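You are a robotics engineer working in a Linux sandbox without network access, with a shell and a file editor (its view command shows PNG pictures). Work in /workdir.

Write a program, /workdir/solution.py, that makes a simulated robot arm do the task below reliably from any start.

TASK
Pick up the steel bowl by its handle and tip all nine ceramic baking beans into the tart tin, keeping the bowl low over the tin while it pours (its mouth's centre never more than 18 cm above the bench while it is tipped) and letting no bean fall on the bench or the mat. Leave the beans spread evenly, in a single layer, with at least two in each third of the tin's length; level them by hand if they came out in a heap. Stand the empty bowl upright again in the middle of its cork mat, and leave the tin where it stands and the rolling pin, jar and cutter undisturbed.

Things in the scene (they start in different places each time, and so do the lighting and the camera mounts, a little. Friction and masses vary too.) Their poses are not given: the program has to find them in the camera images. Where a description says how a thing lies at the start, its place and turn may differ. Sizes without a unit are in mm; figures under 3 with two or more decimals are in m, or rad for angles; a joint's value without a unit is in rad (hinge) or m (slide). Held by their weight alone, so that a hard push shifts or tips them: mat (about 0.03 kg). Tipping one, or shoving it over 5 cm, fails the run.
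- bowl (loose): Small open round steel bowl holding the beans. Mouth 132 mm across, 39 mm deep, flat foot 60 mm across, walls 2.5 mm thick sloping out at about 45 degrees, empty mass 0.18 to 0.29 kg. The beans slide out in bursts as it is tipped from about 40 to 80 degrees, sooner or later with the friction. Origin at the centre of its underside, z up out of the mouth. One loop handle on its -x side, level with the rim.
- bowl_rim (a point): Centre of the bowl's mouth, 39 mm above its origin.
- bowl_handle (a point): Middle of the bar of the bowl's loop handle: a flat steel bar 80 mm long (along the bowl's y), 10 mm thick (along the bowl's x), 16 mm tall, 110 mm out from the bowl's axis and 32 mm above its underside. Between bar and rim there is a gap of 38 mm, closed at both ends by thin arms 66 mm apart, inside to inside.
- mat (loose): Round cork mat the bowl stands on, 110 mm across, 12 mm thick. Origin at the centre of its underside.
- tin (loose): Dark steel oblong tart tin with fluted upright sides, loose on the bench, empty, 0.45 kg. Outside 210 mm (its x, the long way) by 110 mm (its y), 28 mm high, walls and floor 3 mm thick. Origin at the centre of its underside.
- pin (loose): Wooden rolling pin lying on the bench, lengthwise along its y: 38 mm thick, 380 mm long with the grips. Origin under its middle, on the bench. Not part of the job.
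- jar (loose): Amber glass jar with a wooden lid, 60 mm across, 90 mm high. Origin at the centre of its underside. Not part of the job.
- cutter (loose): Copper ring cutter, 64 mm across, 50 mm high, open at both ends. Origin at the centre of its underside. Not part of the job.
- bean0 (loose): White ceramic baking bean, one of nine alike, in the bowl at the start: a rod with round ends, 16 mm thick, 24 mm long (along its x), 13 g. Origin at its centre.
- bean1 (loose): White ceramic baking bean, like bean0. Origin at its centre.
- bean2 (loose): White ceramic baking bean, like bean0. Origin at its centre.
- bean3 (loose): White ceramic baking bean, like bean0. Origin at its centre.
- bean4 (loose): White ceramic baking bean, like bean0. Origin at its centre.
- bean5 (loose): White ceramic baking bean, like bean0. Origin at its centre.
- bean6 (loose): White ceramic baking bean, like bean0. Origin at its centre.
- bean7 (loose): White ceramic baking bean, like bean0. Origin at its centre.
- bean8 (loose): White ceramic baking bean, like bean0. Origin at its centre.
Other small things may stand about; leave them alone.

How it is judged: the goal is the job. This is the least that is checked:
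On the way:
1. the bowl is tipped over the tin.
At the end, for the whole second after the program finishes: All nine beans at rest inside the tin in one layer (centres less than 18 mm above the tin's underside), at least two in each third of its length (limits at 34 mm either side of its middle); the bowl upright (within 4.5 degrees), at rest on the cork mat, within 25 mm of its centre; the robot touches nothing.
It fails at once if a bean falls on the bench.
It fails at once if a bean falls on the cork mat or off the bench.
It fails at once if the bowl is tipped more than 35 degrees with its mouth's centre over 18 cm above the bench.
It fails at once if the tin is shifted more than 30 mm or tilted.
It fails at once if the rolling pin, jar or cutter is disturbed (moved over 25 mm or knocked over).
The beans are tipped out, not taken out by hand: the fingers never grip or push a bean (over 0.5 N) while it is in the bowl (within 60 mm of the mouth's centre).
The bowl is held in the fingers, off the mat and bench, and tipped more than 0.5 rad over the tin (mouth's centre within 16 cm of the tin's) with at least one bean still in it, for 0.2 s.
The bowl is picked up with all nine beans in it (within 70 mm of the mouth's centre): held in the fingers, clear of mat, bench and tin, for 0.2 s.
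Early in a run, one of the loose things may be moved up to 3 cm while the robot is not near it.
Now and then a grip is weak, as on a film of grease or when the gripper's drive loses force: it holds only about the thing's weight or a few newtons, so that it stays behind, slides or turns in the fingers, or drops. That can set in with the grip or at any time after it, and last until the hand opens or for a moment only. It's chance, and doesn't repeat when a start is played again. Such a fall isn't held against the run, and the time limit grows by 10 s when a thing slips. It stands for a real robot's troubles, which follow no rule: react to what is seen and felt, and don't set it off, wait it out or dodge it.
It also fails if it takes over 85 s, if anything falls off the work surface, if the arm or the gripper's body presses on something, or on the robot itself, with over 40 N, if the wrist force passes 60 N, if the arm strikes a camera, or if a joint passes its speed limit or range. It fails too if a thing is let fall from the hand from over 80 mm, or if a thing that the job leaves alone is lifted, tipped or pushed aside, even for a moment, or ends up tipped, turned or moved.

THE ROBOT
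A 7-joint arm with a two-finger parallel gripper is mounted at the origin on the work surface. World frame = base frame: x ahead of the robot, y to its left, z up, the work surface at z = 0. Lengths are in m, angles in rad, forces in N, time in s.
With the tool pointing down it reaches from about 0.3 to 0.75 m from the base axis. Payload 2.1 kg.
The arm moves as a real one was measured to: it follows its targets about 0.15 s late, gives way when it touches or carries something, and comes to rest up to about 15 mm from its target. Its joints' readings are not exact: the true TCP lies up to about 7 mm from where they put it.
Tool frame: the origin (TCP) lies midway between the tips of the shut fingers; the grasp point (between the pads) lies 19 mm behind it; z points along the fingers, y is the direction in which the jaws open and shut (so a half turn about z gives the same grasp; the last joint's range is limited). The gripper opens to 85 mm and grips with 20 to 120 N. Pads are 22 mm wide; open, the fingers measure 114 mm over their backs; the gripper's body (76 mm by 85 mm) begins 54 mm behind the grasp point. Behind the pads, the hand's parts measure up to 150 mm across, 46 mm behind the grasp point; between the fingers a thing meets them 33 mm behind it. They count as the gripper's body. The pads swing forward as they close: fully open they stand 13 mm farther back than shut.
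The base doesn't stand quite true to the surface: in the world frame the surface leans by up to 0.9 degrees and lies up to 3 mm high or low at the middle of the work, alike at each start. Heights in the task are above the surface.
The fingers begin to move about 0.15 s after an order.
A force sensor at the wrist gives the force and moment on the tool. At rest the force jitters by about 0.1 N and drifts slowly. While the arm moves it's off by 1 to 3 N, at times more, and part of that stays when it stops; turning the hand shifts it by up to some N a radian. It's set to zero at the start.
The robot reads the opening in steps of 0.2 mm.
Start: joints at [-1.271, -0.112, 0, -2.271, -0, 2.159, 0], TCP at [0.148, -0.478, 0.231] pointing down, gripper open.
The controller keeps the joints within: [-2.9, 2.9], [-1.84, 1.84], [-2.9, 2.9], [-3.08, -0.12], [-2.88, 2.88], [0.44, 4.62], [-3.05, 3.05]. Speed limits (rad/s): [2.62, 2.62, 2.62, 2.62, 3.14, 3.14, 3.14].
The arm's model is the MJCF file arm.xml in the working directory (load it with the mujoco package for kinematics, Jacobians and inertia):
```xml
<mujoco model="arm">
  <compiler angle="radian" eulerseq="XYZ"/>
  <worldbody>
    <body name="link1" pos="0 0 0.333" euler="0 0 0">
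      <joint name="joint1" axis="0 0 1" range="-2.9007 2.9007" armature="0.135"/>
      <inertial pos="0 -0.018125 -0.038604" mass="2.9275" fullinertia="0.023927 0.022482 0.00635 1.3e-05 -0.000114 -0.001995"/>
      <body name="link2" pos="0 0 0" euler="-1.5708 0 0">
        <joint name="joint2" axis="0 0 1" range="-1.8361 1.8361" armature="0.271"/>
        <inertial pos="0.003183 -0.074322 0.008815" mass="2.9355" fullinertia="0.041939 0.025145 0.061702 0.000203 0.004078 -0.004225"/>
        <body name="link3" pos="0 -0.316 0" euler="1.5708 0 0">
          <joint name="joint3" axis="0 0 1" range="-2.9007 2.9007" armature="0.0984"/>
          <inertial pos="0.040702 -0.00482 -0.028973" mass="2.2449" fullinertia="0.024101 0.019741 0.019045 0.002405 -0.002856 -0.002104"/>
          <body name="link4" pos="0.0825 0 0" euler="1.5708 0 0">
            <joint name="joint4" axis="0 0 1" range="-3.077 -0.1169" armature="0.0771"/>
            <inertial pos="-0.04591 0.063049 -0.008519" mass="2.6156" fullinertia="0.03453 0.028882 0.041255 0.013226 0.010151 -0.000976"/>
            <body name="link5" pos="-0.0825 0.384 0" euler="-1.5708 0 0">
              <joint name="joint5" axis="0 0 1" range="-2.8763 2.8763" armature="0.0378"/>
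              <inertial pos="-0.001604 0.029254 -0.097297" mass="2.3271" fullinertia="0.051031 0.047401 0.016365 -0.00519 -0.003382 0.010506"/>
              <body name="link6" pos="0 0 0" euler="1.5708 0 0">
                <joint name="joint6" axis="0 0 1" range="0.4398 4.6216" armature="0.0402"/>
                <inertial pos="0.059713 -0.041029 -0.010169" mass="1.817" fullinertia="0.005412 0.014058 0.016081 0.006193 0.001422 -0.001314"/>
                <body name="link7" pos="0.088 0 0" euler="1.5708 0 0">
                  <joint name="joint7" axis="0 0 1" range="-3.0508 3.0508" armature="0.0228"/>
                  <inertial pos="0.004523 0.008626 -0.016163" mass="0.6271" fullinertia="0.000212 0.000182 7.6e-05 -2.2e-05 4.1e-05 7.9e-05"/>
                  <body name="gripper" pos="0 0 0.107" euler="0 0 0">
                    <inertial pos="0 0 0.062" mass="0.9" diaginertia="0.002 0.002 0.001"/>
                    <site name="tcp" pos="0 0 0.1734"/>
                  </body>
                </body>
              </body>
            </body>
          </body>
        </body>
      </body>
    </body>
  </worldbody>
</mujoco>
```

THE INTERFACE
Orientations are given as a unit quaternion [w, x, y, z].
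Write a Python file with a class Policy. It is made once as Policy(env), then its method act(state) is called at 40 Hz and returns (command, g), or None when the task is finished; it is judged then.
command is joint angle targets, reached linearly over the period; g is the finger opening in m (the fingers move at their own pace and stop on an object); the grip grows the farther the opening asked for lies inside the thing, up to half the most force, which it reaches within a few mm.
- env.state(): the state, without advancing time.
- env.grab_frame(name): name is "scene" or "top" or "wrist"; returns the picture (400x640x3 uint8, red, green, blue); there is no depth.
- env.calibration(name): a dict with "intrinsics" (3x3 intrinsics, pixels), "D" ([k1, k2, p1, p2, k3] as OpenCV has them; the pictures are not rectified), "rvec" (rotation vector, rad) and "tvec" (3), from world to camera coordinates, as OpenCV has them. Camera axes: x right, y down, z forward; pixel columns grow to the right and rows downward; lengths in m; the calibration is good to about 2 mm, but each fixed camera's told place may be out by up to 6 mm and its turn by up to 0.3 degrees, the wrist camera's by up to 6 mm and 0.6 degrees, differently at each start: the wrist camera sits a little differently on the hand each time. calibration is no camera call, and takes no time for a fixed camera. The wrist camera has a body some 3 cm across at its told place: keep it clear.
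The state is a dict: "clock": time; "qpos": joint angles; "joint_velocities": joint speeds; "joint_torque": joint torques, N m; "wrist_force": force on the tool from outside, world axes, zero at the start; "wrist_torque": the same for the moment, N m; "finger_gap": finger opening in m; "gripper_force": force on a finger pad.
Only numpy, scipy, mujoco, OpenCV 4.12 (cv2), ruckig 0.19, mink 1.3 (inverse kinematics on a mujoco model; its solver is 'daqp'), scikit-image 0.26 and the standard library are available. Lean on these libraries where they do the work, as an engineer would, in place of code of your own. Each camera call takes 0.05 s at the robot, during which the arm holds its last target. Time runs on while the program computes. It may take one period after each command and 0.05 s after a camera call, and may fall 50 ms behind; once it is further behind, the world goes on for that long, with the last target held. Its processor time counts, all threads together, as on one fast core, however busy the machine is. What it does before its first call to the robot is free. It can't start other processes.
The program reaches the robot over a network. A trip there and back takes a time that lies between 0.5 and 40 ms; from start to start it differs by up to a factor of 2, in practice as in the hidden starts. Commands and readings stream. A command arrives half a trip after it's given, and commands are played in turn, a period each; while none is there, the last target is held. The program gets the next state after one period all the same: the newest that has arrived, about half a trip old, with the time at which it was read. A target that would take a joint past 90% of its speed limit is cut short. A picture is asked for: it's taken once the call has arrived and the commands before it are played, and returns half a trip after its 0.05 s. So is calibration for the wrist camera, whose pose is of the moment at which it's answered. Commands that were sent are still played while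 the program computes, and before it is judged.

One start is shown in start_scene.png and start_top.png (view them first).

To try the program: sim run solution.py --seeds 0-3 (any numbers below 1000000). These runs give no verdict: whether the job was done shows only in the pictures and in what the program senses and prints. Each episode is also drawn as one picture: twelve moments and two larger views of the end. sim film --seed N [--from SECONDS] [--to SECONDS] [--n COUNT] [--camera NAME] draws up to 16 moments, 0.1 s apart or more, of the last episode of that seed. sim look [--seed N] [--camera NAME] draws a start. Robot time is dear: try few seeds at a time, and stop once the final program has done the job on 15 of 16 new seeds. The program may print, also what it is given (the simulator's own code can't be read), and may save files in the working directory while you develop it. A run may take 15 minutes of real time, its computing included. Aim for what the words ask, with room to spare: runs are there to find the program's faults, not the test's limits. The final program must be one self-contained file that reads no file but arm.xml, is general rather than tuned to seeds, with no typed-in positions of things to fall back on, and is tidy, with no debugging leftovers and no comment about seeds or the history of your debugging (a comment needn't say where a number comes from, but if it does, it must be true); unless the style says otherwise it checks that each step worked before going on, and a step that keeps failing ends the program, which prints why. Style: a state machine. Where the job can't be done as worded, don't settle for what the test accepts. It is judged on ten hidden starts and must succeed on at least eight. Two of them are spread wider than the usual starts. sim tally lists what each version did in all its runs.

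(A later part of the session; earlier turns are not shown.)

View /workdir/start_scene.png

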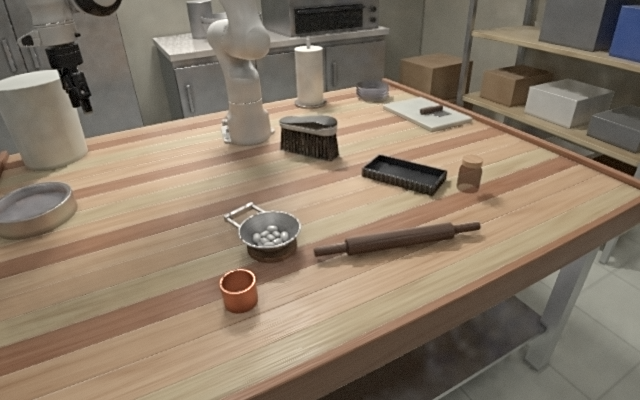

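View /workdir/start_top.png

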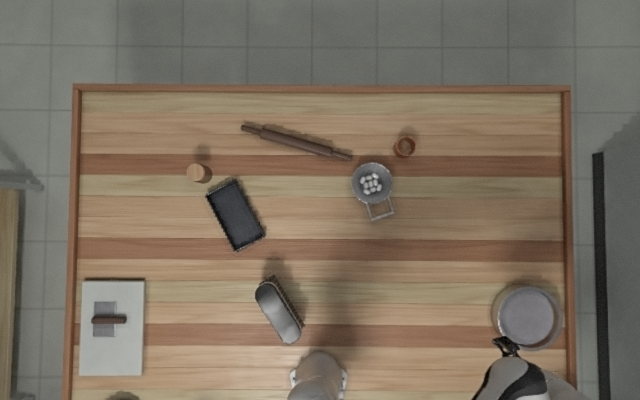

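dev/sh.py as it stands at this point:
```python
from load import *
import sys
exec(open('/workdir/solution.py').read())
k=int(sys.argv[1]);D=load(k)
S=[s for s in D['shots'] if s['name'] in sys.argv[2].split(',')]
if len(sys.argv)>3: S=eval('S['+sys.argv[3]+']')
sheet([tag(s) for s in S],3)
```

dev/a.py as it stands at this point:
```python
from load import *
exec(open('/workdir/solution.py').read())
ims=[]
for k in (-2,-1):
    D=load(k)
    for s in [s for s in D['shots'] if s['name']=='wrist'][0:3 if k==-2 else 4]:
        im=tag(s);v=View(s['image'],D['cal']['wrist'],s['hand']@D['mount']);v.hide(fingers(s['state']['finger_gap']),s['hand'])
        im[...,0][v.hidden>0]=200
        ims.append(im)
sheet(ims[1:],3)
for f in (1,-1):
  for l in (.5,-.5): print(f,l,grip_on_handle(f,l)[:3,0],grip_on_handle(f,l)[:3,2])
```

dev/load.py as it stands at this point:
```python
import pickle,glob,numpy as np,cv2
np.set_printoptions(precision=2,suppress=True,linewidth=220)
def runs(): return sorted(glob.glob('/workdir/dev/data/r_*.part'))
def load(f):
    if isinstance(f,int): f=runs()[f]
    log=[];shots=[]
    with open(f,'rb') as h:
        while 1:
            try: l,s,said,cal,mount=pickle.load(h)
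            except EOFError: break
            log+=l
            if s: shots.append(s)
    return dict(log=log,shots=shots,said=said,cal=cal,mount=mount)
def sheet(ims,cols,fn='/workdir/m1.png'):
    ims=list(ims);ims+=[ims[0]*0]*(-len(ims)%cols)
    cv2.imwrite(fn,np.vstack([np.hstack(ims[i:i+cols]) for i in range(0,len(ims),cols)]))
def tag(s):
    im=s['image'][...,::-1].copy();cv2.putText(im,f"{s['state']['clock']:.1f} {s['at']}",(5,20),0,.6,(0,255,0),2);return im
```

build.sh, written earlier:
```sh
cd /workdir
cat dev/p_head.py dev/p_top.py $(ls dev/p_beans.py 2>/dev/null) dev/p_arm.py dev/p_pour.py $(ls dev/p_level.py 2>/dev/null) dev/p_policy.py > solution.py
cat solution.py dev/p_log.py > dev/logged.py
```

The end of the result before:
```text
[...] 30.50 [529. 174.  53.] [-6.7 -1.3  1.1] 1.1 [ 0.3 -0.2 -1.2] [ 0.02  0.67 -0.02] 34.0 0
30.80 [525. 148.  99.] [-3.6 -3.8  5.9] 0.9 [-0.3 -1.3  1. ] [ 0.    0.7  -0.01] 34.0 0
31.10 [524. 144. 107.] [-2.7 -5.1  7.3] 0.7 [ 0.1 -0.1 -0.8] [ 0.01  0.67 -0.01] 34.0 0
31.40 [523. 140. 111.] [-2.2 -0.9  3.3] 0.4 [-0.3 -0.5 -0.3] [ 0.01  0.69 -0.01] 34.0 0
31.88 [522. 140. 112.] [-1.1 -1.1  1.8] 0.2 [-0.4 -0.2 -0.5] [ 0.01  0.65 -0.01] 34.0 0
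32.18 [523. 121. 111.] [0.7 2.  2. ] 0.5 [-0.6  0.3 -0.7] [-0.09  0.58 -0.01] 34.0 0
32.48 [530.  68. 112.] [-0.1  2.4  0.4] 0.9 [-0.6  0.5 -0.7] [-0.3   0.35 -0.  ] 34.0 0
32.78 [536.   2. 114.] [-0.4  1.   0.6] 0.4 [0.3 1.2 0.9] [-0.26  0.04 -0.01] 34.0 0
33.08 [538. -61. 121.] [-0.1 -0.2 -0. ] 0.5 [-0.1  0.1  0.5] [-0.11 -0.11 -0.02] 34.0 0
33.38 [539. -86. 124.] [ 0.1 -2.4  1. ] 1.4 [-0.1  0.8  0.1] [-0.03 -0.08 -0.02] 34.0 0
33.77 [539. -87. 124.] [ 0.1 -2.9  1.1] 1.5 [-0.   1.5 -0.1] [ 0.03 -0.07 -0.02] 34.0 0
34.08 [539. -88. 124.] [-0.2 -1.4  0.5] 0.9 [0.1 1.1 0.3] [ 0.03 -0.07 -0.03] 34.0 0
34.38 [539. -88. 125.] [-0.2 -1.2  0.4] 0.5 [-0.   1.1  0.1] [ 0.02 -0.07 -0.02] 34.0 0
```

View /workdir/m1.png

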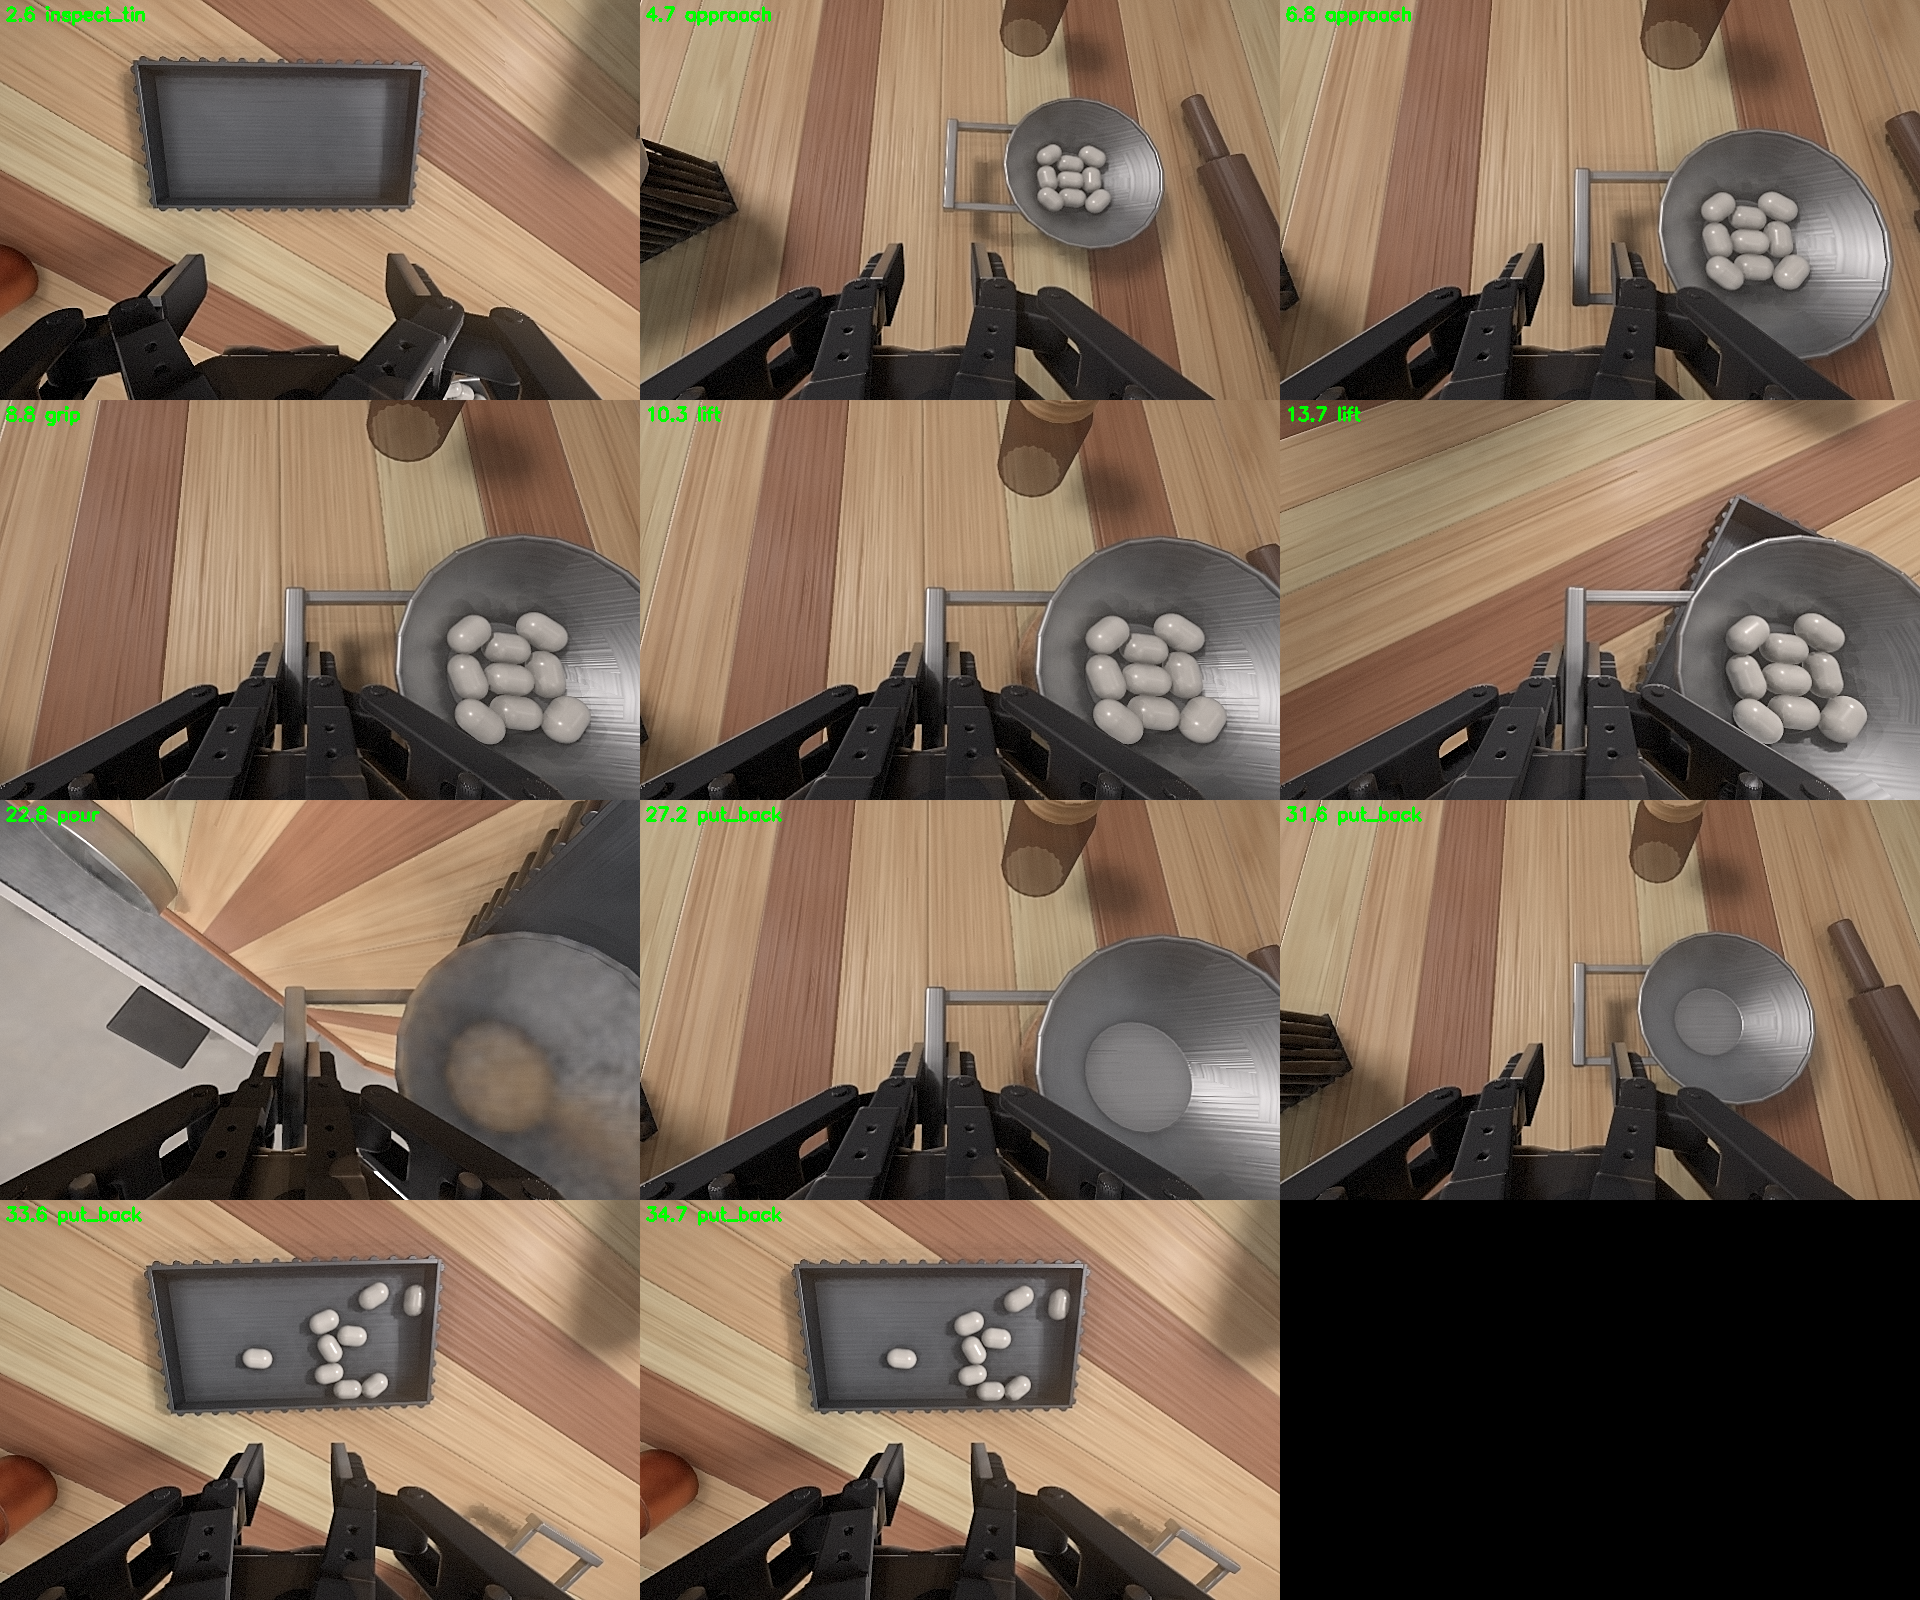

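```bash
cd /workdir; sim film --seed 1 --from 16 --to 20.5 --n 16 --camera wrist; python dev/sh.py -1 top,scene
```

View /workdir/m1.png

```text
picture: /workdir/pics/part_0_1.png
```

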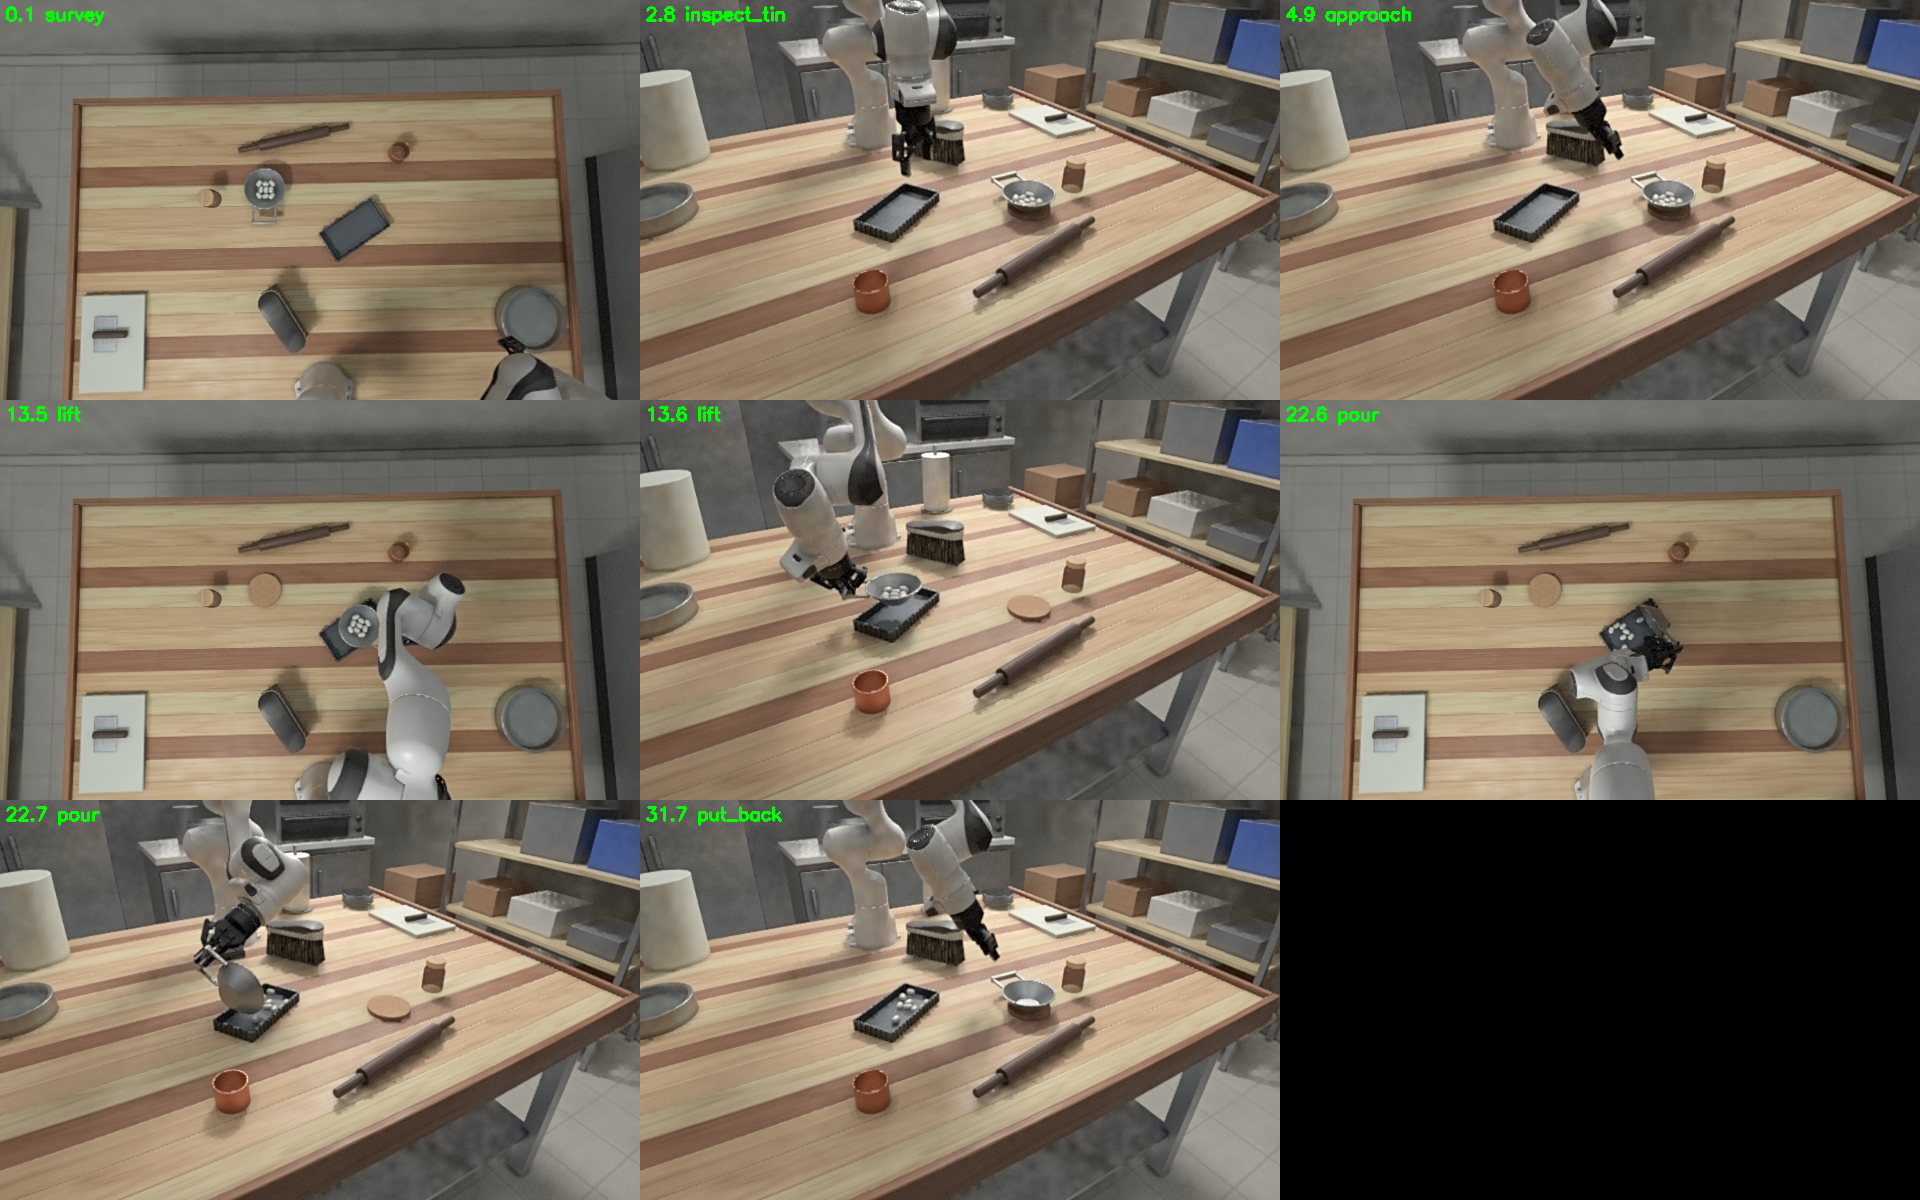

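View /workdir/pics/part_0_1.png

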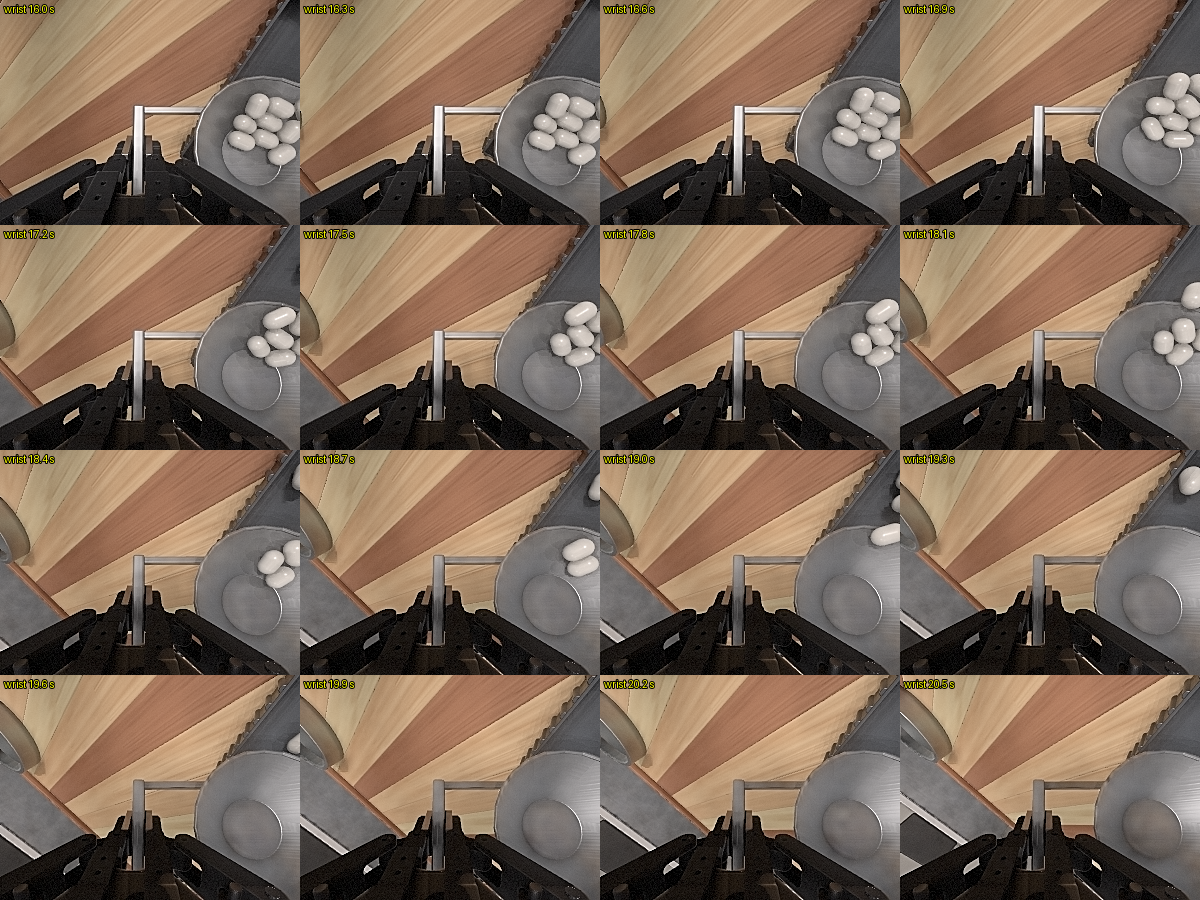

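```bash
cd /workdir; cat > dev/p_beans.py <<'E'

def bean_axes(beans):
    """Points along the axes of beans given as (x, y, yaw): shape (beans, 5, 2)."""
    beans = np.reshape(beans, (-1, 3))
    heading = np.c_[np.cos(beans[:, 2]), np.sin(beans[:, 2])]
    return beans[:, None, :2] + np.linspace(-BEAN_HALF_AXIS, BEAN_HALF_AXIS, 5)[:, None] * heading[:, None]


def off_bean(points, bean):
    """Distance from a bean's outline, negative inside."""
    heading = np.array([np.cos(bean[2]), np.sin(bean[2])])
    offset = points - bean[:2]
    along = np.clip(offset @ heading, -BEAN_HALF_AXIS, BEAN_HALF_AXIS)
    return np.linalg.norm(offset - along[..., None] * heading, axis=-1) - BEAN_RADIUS


def find_beans(view, tin):
    """The beans in the tin as (x, y, yaw) in its frame, the most plainly seen first."""
    step = 0.001
    places = np.dstack(np.meshgrid(*(np.arange(-h - 0.004, h + 0.0045, step) for h in TIN_INSIDE), indexing="ij"))
    picture = view.sample(apply(tin, np.dstack([places, np.full(places.shape[:2], TIN_WALL + BEAN_RADIUS)])))
    light = np.minimum(picture[..., 1], np.percentile(picture[..., 1], 97))
    offsets = np.dstack(np.meshgrid(*[np.arange(-16, 17) * step] * 2, indexing="ij"))
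    yaws = np.radians(np.arange(0, 180, 15))
    scores = []
    for yaw in yaws:
        d = off_bean(offsets, np.array([0, 0, yaw]))
        inner, outer = d < -0.001, (d > 0.0003) & (d < 0.0025)
        scores.append(cv2.filter2D(light, -1, (inner / inner.sum() - outer / outer.sum()).astype(np.float32)))
    scores = np.array(scores) * (outside_box(places, TIN_INSIDE) < -0.005)
    least = max(0.35 * scores.max(), 15)
    beans = []
    while scores.max() > least and len(beans) <= BEANS:
        k, i, j = np.unravel_index(scores.argmax(), scores.shape)
        beans.append(np.r_[places[i, j], yaws[k]])
        scores[:, off_bean(places, beans[-1]) < 0.003] = 0
    return np.reshape(beans, (-1, 3))


def find_mat(view, guess):
    """The bare mat, known by the colour at the place where the bowl stood on it."""
    hue = np.log(cv2.GaussianBlur(view.image, (0, 0), 0.7) + 3)
    hue -= hue.mean(axis=2, keepdims=True)
    cork = np.median(lookup(hue, view.project(apply(guess, ring(0.015, MAT_HEIGHT)))[None])[0], axis=0)
    return fit_outline(view, MAT, guess, [0, 1], 16, np.minimum(np.linalg.norm(hue - cork, axis=2), 0.1), 0.015)

E
sh dev/build.sh; cat > dev/a.py <<'E'
from load import *
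import time
exec(open('/workdir/solution.py').read().replace("beans.append(np.r_[places[i, j], yaws[k]])","beans.append(np.r_[places[i, j], yaws[k]]);print(round(scores.max()),end=' ')").replace("least = max(0.35 * scores.max(), 15)","least=5"))
D=load(-1);ims=[]
def V(s): return View(s['image'],D['cal'][s['name']],s['camera'])
def drawb(im,v,T,beans,k):
    for b in beans:
        c=np.vstack([ring(.008,.011)+np.r_[p,0] for p in bean_axes(b)[0][[0,-1]]])
        cv2.polylines(im,[cv2.convexHull((v.project(apply(T,c))*k+k/2-.5).astype(np.int32))],True,(0,255,0))
W=[s for s in D['shots'] if s['name']=='wrist']
for s,T in ((W[-1],None),(W[-2],None),(W[1],W[3]['bowl'])):
    v=V(s)
    if T is None: T,sh=fit_outline(v,TIN,s['tin'],[0,1,2,5],10)
    t=time.time();b=find_beans(v,T);print(time.time()-t,T[:3,3]*1000,(b*[1000,1000,57.3]).round(0).tolist())
    im=cv2.resize(tag(s),None,fx=2,fy=2);drawb(im,v,T,b,2);ims.append(im[100:560,250:1100])
for s in D['shots']:
    if s['name']=='wrist': continue
    v=V(s);g=W[3]['bowl']
    T,sh=fit_outline(v,BOWL,g,[0,1,5],12);print(s['name'],s['at'],'bowl',T[:3,3]*1000,round(sh,2),end=' ')
    T,sh=fit_outline(v,TIN,W[3]['tin'],[0,1,5],12);print('tin',T[:3,3]*1000,round(sh,2),end=' ')
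    T,sh=find_mat(v,pose(-Z*.012)@g);print('mat',T[:3,3]*1000,round(sh,2))
    if s['at']=='lift':
        hue = np.log(cv2.GaussianBlur(v.image, (0, 0), 0.7) + 3);hue -= hue.mean(axis=2, keepdims=True);u=v.project(g[:3,3]).astype(int)
        f=np.clip(np.linalg.norm(hue-hue[u[1],u[0]],axis=2)*1500,0,255).astype(np.uint8)
        ims.append(cv2.resize(np.dstack([f]*3)[u[1]-46:u[1]+46,u[0]-85:u[0]+85],None,fx=5,fy=5))
sheet(ims,2)
E
python dev/a.py
```

View /workdir/m1.png

```text
117 113 112 111 109 109 101 100 94 24 0.08192992210388184 [ 494.5  -116.87    2.16] [[-34.0, -15.0, 0.0], [22.0, 13.0, 15.0], [25.0, -30.0, 15.0], [26.0, -9.0, 120.0], [41.0, -44.0, 0.0], [44.0, 1.0, 165.0], [64.0, -41.0, 45.0], [93.0, 27.0, 90.0], [61.0, 31.0, 30.0], [73.0, 40.0, 45.0]]
119 112 112 111 109 107 101 99 96 22 0.06421661376953125 [ 494.43 -116.74    2.25] [[-34.0, -15.0, 0.0], [25.0, -30.0, 15.0], [22.0, 13.0, 15.0], [26.0, -9.0, 120.0], [41.0, -44.0, 0.0], [44.0, 1.0, 165.0], [64.0, -41.0, 45.0], [93.0, 27.0, 90.0], [61.0, 31.0, 30.0], [74.0, 39.0, 45.0]]
80 80 77 70 68 67 61 58 58 24 0.053881168365478516 [632.79 174.88  10.16] [[22.0, -22.0, 45.0], [-20.0, 21.0, 30.0], [20.0, 21.0, 150.0], [-23.0, -3.0, 90.0], [-21.0, -22.0, 150.0], [-1.0, -20.0, 0.0], [18.0, -2.0, 90.0], [-2.0, -3.0, 0.0], [0.0, 14.0, 0.0], [37.0, 0.0, 75.0]]
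top survey bowl [626.71 187.14  10.16] 0.96 tin [ 489.01 -100.64    2.55] 1.0 mat [644.72 187.76  -1.84] 0.69
scene inspect_tin bowl [629.89 178.43  10.16] 0.76 tin [ 499.75 -111.67    2.55] 0.93 mat [592.45 242.96  -1.84] 0.38
scene approach bowl [629.94 178.25  10.16] 0.78 tin [ 499.59 -111.39    2.55] 0.95 mat [591.82 243.44  -1.84] 0.38
top lift bowl [632.79 174.88  10.16] 0.0 tin [ 488.85 -100.52    2.55] 0.61 mat [624.9  193.09  -1.84] 0.96
scene lift bowl [632.79 174.88  10.16] 0.0 tin [ 499.83 -111.94    2.55] 0.57 mat [626.03 188.11  -1.84] 0.85
top pour bowl [632.79 174.88  10.16] 0.0 tin [ 488.63 -100.81    2.55] 0.5 mat [624.85 193.01  -1.84] 0.96
scene pour bowl [632.79 174.88  10.16] 0.0 tin [ 498.43 -111.85    2.55] 0.79 mat [625.92 188.07  -1.84] 0.81
scene put_back bowl [627.19 181.14  10.16] 0.8 tin [ 499.62 -111.68    2.55] 0.93 mat [601.1  259.95  -1.84] 0.42
```

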